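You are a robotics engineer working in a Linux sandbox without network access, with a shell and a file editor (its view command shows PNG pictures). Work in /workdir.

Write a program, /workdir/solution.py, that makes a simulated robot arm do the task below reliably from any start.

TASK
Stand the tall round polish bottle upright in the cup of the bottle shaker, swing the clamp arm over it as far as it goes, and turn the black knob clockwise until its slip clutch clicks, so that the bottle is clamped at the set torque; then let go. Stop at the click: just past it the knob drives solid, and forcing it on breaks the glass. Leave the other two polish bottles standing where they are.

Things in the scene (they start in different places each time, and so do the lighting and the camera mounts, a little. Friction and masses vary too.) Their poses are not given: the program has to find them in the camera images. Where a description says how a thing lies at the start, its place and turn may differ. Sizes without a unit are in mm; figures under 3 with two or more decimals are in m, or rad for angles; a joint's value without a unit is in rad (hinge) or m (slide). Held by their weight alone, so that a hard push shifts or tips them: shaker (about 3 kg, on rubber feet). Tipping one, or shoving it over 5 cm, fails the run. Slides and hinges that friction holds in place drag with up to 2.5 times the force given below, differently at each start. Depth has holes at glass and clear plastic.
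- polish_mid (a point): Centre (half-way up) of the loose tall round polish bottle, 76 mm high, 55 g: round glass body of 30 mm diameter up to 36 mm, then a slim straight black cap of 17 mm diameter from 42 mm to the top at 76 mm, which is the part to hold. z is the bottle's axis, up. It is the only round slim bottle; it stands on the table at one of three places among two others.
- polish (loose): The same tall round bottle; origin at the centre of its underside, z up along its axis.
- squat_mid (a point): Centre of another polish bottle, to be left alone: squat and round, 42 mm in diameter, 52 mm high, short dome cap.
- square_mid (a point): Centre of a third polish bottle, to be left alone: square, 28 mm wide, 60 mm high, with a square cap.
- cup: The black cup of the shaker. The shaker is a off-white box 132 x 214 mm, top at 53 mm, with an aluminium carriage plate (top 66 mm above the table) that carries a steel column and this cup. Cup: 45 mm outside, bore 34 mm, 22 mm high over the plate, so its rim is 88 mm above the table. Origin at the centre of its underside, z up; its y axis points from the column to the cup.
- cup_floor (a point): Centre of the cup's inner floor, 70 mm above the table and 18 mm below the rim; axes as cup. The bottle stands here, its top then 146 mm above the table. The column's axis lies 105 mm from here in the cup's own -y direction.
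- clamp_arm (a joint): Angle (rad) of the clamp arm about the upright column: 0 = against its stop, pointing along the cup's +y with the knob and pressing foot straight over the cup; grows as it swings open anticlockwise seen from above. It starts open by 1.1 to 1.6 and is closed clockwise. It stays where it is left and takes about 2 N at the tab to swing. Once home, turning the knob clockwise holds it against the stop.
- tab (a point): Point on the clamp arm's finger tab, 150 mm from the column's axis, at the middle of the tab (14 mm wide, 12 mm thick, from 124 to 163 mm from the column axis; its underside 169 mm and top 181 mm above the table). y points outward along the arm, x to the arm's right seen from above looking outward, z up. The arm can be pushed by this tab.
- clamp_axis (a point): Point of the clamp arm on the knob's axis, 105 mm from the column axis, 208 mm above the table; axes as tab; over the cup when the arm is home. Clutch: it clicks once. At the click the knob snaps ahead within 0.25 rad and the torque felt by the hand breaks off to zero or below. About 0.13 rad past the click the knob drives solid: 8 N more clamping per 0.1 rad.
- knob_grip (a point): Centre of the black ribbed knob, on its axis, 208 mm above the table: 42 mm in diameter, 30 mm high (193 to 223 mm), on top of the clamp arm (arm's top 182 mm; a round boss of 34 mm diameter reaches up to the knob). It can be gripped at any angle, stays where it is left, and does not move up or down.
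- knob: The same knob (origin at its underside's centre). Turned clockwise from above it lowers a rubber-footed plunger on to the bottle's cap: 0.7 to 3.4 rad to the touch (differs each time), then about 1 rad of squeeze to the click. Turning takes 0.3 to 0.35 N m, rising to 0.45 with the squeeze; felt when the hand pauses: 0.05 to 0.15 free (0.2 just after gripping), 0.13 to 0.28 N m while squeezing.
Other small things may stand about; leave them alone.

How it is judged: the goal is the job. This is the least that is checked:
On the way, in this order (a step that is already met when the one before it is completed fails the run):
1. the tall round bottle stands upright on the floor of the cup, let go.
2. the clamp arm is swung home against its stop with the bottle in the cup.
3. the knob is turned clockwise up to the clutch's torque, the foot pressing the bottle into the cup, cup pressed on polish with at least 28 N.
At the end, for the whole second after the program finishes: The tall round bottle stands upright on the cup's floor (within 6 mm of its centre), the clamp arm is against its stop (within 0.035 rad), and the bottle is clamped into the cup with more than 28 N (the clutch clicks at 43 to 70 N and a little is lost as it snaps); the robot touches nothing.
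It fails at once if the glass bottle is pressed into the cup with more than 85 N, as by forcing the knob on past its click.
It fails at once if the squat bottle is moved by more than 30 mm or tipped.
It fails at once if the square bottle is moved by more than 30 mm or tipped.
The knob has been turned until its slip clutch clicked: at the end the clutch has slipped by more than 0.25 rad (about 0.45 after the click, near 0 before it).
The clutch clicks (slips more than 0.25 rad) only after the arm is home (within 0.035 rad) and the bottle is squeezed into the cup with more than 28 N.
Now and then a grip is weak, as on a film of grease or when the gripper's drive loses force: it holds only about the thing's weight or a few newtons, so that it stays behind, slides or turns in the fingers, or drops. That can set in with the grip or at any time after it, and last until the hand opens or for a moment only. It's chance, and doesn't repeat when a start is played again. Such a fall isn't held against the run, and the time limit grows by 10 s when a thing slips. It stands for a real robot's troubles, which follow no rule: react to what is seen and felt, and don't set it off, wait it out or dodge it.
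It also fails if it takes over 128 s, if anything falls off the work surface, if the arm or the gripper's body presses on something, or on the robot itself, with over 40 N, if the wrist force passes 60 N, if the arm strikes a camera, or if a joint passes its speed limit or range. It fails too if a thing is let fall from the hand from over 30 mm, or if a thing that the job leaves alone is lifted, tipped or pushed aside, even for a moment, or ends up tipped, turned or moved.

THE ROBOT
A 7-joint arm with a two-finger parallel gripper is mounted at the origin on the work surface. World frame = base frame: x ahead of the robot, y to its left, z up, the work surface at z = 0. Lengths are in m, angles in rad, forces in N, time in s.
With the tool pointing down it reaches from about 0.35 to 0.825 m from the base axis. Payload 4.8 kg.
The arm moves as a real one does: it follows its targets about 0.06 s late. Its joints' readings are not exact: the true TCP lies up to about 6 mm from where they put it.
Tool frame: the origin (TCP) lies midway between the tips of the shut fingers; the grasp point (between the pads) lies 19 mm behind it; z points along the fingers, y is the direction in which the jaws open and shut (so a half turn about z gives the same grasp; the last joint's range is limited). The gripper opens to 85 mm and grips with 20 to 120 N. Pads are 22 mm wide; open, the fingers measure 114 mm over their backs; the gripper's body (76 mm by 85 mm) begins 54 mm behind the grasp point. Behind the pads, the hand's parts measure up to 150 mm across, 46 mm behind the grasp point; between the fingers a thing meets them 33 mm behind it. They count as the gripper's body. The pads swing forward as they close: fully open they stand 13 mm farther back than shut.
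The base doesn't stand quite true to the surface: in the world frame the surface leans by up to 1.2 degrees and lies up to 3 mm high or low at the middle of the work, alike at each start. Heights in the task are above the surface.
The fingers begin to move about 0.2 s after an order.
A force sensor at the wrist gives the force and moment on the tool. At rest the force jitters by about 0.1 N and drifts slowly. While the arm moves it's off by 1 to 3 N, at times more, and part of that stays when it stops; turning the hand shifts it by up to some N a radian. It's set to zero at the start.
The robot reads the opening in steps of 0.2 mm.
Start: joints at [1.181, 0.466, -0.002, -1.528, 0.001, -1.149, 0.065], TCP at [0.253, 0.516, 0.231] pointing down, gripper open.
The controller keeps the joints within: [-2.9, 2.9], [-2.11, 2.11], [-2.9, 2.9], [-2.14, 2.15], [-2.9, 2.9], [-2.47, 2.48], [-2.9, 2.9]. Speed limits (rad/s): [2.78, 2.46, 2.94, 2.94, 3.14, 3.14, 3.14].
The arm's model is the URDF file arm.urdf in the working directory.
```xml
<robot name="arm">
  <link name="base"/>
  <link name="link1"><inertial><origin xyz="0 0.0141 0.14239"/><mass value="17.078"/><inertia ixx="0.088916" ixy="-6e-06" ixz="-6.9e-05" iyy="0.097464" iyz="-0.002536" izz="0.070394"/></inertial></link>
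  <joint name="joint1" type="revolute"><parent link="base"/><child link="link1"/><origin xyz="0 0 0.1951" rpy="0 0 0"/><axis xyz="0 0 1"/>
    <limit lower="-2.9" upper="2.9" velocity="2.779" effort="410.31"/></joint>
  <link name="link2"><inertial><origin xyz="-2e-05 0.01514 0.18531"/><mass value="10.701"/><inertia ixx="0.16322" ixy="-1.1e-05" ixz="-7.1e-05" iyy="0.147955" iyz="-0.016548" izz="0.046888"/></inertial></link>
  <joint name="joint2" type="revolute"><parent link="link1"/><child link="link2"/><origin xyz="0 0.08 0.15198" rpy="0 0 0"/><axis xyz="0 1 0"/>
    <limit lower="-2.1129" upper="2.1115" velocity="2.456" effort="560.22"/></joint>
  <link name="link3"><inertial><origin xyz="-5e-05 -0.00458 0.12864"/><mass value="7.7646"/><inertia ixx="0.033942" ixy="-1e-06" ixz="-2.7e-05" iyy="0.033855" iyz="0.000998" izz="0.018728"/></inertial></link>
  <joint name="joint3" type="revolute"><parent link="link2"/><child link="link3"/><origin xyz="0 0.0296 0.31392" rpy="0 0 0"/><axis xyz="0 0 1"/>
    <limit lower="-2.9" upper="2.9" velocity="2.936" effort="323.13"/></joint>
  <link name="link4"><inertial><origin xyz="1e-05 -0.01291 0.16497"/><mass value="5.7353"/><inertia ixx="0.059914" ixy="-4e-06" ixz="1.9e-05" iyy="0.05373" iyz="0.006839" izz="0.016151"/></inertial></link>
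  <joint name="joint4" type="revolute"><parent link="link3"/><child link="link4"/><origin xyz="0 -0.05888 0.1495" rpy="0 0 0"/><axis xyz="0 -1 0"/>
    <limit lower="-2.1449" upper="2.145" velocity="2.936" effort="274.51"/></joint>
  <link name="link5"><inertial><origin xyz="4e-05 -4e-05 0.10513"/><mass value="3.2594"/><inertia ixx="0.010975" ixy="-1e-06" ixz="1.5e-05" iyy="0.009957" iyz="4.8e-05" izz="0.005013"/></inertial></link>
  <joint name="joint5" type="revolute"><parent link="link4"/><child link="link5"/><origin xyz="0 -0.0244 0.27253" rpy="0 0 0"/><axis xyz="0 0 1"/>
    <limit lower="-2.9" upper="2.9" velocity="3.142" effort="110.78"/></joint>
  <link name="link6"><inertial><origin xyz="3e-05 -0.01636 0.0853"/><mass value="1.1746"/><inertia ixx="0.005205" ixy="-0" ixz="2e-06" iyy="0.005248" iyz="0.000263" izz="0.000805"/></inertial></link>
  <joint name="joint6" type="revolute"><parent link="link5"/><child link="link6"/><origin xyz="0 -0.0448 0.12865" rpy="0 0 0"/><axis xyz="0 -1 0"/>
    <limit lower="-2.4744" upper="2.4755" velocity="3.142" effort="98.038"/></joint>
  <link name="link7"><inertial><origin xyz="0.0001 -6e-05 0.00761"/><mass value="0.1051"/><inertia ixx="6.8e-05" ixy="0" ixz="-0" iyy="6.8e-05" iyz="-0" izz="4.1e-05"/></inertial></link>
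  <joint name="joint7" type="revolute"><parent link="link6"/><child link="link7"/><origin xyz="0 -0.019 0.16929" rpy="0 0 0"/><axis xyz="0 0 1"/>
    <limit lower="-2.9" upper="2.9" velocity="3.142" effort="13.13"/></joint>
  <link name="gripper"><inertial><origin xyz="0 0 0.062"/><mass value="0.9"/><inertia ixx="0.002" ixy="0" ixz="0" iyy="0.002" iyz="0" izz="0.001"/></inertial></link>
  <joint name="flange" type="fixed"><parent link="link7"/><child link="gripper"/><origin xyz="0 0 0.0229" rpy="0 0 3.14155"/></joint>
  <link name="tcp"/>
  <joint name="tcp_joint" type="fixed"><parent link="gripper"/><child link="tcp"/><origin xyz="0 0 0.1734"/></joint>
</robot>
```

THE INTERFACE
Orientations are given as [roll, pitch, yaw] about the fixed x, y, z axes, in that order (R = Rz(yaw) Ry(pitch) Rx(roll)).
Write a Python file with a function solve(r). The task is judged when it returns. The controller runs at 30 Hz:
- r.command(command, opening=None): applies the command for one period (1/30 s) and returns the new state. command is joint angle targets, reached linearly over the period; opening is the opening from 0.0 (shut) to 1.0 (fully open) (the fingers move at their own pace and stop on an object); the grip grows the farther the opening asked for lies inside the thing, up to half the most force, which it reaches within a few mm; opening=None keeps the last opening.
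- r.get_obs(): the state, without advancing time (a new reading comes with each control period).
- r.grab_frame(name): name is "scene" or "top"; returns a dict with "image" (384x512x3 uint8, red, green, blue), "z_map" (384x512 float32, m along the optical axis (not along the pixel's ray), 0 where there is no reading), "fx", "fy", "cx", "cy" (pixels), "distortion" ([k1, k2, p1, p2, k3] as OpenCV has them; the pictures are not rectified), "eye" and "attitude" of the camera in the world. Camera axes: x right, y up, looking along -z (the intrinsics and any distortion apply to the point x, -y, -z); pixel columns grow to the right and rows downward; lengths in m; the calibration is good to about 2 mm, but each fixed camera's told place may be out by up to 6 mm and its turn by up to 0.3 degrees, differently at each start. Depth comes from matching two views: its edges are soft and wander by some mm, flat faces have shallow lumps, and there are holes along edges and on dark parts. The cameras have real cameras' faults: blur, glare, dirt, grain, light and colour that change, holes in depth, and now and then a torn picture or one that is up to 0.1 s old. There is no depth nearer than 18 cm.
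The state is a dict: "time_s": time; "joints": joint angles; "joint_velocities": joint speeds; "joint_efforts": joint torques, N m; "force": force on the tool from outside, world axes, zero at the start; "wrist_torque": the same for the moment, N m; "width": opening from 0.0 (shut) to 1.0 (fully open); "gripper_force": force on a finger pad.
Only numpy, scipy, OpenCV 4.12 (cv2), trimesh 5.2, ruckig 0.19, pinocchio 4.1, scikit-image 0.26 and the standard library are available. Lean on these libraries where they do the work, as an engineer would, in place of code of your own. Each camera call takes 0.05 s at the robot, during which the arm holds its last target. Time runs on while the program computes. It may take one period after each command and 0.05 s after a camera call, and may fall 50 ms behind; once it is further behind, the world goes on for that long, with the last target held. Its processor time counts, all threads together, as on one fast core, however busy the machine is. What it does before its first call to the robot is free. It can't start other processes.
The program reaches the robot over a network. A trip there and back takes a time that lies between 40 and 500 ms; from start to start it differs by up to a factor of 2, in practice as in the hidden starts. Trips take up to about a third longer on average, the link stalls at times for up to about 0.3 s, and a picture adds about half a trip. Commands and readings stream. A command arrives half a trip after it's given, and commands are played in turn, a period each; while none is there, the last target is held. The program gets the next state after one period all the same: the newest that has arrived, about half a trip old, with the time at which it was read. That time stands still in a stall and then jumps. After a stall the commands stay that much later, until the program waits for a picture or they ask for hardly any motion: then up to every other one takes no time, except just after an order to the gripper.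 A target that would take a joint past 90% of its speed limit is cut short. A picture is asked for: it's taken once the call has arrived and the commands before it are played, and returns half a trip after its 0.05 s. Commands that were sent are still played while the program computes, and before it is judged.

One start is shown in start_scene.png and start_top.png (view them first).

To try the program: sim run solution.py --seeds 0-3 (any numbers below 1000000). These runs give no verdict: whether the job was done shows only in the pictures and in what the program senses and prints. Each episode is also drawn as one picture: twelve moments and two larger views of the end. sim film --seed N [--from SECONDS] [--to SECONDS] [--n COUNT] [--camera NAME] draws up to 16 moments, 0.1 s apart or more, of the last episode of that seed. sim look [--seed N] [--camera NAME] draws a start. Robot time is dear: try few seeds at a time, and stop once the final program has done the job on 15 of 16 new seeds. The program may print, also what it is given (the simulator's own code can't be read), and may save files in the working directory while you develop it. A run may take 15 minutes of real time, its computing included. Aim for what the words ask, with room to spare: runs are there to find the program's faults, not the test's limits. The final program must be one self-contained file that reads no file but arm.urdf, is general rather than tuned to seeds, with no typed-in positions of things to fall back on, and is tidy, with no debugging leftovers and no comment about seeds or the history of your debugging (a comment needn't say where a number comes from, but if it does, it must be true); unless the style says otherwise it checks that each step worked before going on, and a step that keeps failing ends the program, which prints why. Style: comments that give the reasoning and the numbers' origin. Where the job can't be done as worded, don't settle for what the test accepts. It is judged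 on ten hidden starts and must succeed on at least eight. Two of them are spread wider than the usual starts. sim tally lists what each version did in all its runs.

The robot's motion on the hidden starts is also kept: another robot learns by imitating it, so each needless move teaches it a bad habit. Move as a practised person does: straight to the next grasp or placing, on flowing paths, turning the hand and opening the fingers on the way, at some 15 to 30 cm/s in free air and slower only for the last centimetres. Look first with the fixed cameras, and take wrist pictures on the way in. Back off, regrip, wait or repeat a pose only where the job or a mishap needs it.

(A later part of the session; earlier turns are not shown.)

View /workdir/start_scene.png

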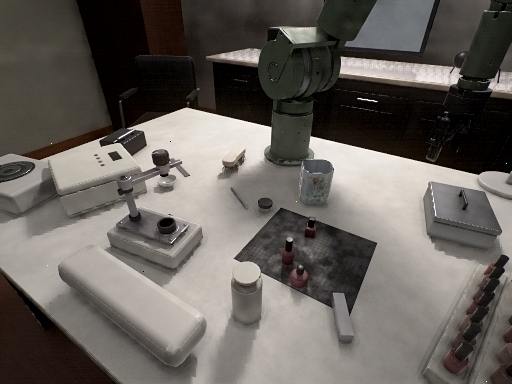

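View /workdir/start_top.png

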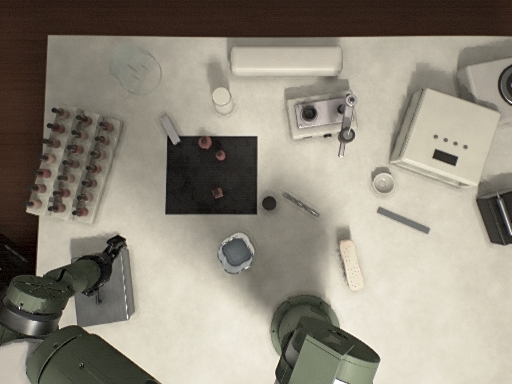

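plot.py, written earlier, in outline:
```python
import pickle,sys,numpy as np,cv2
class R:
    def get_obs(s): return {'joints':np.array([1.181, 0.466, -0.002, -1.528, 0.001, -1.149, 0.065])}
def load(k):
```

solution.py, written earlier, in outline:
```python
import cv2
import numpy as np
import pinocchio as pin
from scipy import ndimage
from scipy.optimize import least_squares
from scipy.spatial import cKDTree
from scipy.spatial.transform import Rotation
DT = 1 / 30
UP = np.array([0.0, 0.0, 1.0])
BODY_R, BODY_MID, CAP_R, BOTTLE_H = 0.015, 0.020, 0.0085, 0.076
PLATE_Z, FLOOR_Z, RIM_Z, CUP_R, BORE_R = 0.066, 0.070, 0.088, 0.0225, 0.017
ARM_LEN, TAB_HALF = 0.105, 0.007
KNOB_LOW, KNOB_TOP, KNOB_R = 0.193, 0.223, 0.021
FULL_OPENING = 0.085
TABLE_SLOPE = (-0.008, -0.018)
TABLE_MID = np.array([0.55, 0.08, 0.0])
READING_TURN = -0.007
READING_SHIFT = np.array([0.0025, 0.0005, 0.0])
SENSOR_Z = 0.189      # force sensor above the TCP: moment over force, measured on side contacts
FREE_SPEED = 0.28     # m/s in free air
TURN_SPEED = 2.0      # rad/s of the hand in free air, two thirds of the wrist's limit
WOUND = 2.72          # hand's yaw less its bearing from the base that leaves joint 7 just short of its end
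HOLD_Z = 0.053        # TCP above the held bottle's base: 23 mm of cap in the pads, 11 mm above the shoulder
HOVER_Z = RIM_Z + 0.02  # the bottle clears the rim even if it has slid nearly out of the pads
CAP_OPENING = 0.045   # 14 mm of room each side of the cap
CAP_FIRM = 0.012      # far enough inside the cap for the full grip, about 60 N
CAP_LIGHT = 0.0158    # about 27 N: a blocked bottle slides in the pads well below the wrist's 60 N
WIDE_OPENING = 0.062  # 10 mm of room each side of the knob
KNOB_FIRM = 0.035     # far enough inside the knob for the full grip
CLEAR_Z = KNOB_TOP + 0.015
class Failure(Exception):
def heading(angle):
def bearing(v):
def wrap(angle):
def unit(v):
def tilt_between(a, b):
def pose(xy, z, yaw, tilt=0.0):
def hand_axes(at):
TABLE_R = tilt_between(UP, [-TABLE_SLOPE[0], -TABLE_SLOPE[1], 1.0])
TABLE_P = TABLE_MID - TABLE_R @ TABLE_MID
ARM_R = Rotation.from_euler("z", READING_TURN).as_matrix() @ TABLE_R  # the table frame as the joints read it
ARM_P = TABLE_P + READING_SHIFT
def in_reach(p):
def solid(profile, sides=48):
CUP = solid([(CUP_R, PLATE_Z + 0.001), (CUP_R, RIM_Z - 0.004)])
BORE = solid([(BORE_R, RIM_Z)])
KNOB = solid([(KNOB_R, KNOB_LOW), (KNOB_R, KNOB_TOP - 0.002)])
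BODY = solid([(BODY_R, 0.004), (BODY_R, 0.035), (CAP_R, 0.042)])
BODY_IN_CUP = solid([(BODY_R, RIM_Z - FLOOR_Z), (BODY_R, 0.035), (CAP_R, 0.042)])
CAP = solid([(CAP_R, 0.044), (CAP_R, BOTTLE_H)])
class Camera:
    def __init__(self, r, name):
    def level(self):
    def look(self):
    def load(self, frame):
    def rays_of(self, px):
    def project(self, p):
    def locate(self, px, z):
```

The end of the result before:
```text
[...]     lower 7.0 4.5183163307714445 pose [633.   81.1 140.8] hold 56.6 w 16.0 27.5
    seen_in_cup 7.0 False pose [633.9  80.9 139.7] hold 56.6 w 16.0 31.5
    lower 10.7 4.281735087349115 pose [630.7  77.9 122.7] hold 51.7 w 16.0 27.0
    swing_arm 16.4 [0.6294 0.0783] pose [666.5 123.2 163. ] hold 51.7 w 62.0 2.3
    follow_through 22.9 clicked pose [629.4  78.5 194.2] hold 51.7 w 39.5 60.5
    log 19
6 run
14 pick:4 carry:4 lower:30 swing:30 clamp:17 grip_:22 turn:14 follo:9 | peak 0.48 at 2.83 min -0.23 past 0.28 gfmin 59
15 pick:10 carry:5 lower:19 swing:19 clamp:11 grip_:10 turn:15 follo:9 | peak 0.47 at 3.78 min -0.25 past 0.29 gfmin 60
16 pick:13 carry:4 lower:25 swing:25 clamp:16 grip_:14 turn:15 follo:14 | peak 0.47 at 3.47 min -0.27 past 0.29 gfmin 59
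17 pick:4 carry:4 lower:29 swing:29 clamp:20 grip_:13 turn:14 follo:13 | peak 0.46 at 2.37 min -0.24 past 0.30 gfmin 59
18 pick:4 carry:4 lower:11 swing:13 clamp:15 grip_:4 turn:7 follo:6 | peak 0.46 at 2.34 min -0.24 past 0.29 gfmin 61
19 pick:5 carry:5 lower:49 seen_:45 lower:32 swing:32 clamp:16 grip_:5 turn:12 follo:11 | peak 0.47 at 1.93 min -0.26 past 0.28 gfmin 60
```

```bash
cd /workdir; cat > t13.py <<'E'
from plot import *
import solution as S, mc, sys
np.set_printoptions(precision=1,suppress=True,linewidth=200)
T=[]
for k in map(int,sys.argv[1:]):
    d=load(k);J,r,fr=mc.job(k);sc=J.scene;sh=J.shaker
    k0=sc.fit_outline(S.KNOB,sh.column+.105*S.heading(sh.home+sh.opened))[0]-(sh.column+.105*S.heading(sh.home+sh.opened))
    base=sc.grey.copy();sc.load(fr[-1][1]);kn,q=sc.fit_outline(S.KNOB,sh.cup_seen['scene']);v=J.to_camera;lat=np.array([-v[1],v[0]]);ac=S.heading(sh.home+np.pi/2)
    i=[i for m,i in d['marks'] if m=='turn'][-1];j=[i for m,i in d['marks'] if m=='follow_through'][-1]
    print(k,'knob-cup across arm',round((kn-sh.cup_seen['scene'])@lat/(lat@ac)*1e3,1),round(q,2),'F across',(d['F'][i+20:j,:2]@ac).mean().round(1),(d['F'][j-5,:2]@ac).round(1))
    u,w=np.round(sc.project(np.r_[sh.cup,.14])).astype(int);T.append(cv2.resize(fr[-1][1]['image'][w-50:w+50,u-50:u+30,::-1],None,fx=4,fy=4,interpolation=cv2.INTER_CUBIC))
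T+=[T[0]*0]*(-len(T)%6)
cv2.imwrite('v.png',np.vstack([np.hstack(T[i:i+6]) for i in range(0,len(T),6)]))
R=J.robot
for z in(.05,.013,.238):
    q=R.q;ok=[]
    for rr in np.r_[np.arange(.55,.25,-.005)]:
        q2=R.solve(S.pose(rr*S.heading(.9),z,1.5),q)
        if q2 is None:break
        q=q2;ok.append(rr)
    q=R.q
    for rr in np.arange(.55,.9,.005):
        q2=R.solve(S.pose(rr*S.heading(.9),z,1.5),q)
        if q2 is None:break
        q=q2;ok.append(rr)
    print(z,round(min(ok),3),round(max(ok),3))
E
python t13.py 4 5 6 7 8 12 14 15 16 17 18 19
```

View /workdir/v.png

```text
Traceback (most recent call last):
  File "/workdir/t13.py", line 9, in <module>
    i=[i for m,i in d['marks'] if m=='turn'][-1];j=[i for m,i in d['marks'] if m=='follow_through'][-1]
                                                   ~~~~~~~~~~~~~~~~~~~~~~~~~~~~~~~~~~~~~~~~~~~~~~~~^^^^
IndexError: list index out of range
```

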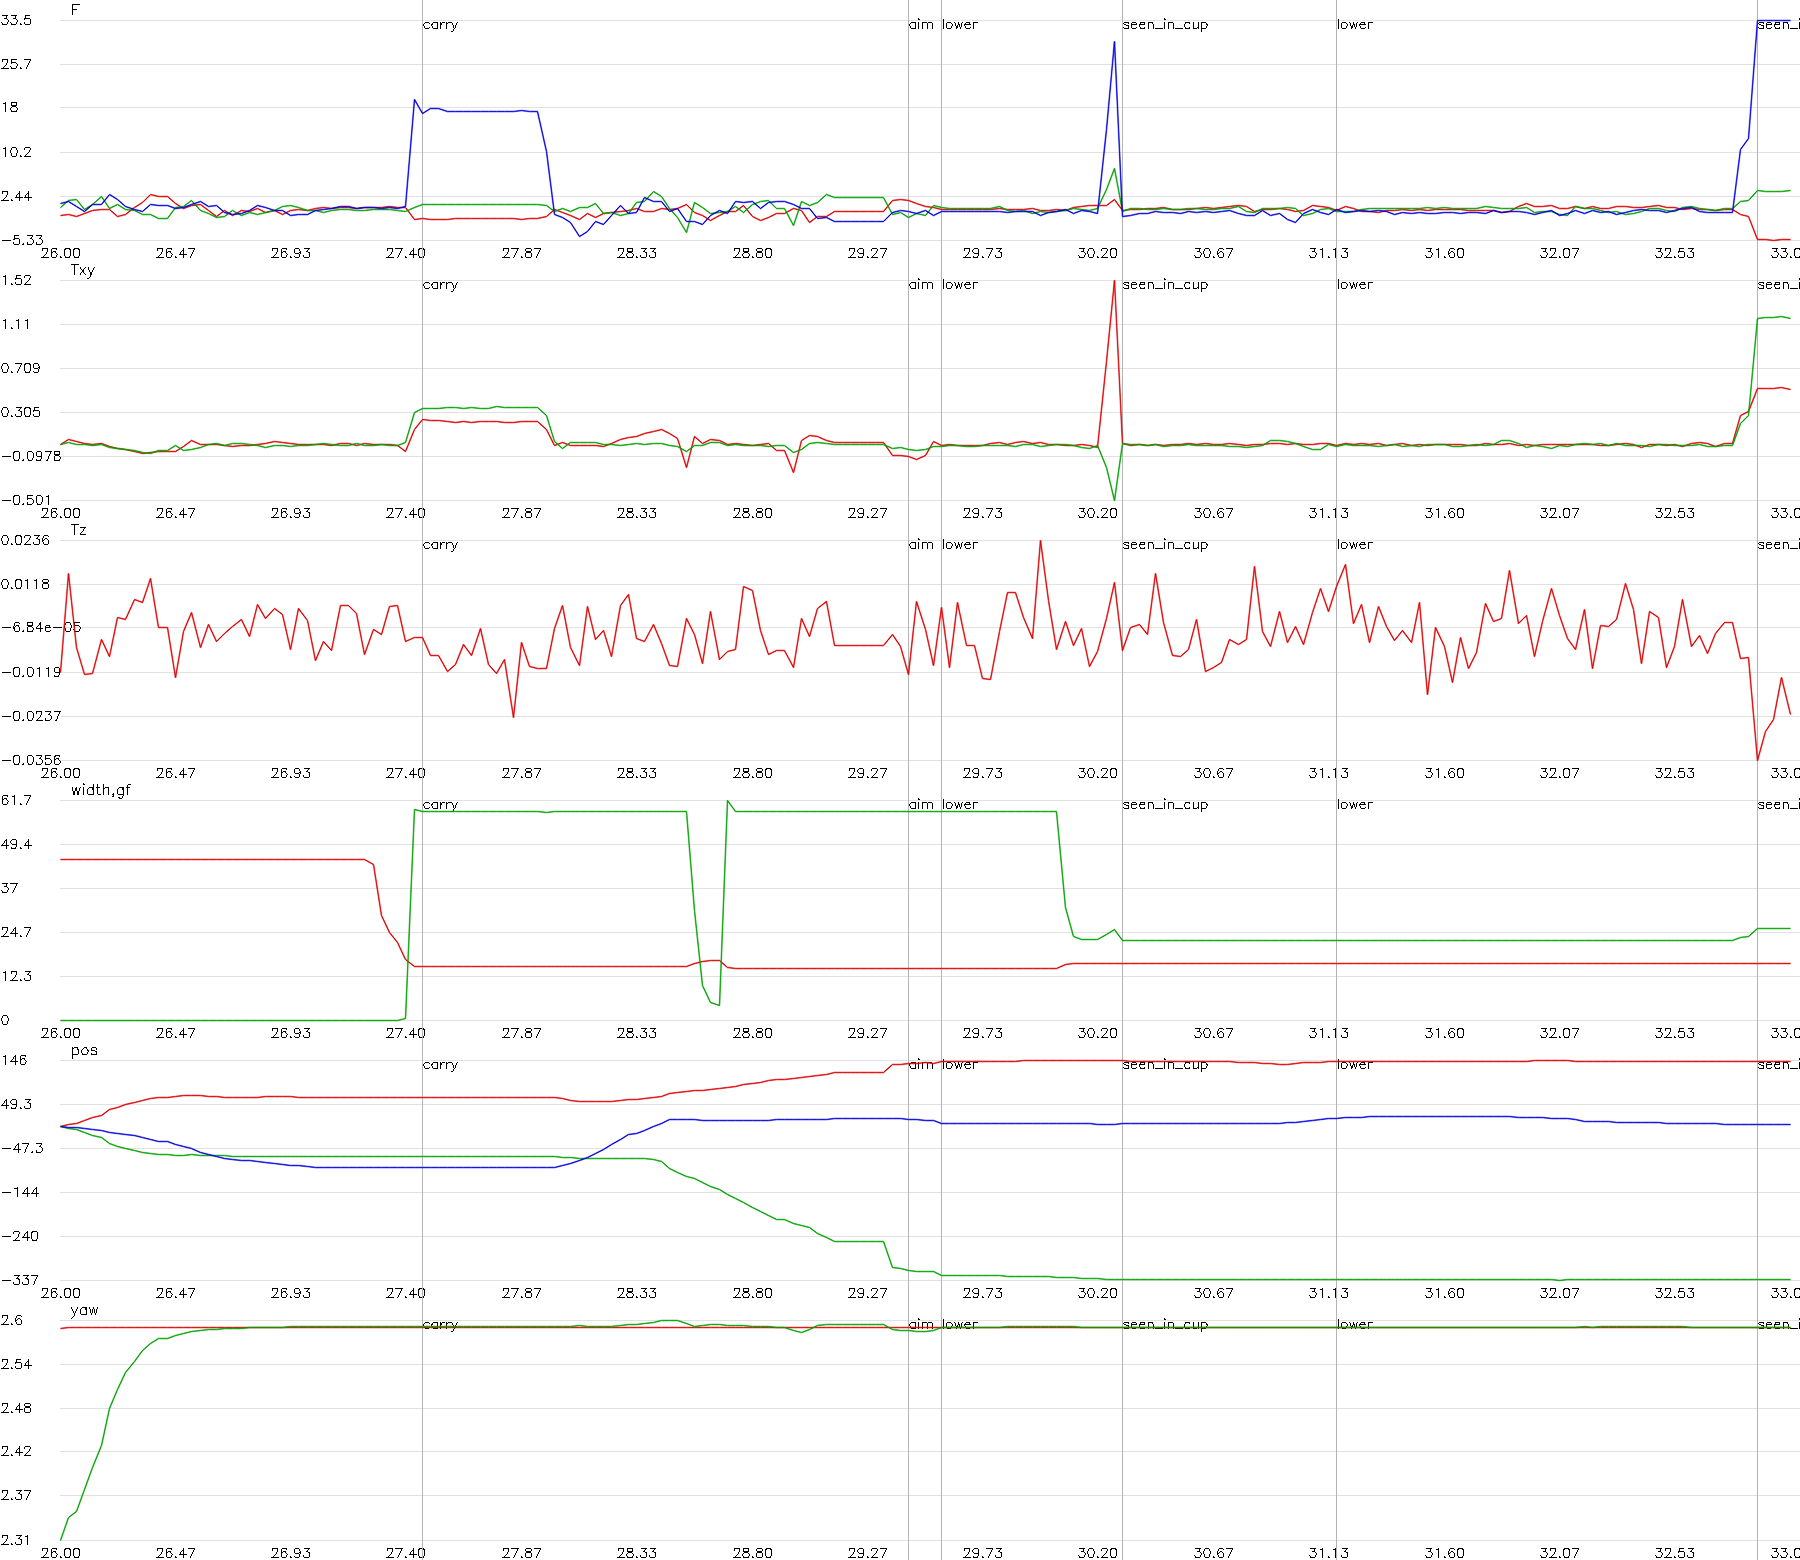

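```bash
cd /workdir; python t13.py 6 7 8 12 13 14 15 16 17 18 19
```

View /workdir/v.png

```text
6 knob-cup across arm -0.1 0.91 F across -3.4 -7.5
7 knob-cup across arm -1.5 0.66 F across -8.1 -7.9
8 knob-cup across arm 0.4 1.0 F across -2.9 -2.7
12 knob-cup across arm 0.9 0.95 F across -4.8 -1.3
13 knob-cup across arm -0.2 1.0 F across -5.3 -7.1
14 knob-cup across arm -0.9 0.86 F across 2.4 2.4
15 knob-cup across arm 0.3 0.95 F across -5.7 -0.3
16 knob-cup across arm 0.7 0.91 F across -4.3 -3.4
17 knob-cup across arm 0.1 0.92 F across -6.5 -6.6
18 knob-cup across arm -1.2 0.94 F across -0.9 2.3
19 knob-cup across arm 0.8 1.0 F across -1.2 -2.8
0.05 0.415 0.85
0.013 0.42 0.855
0.238 0.33 0.815
```

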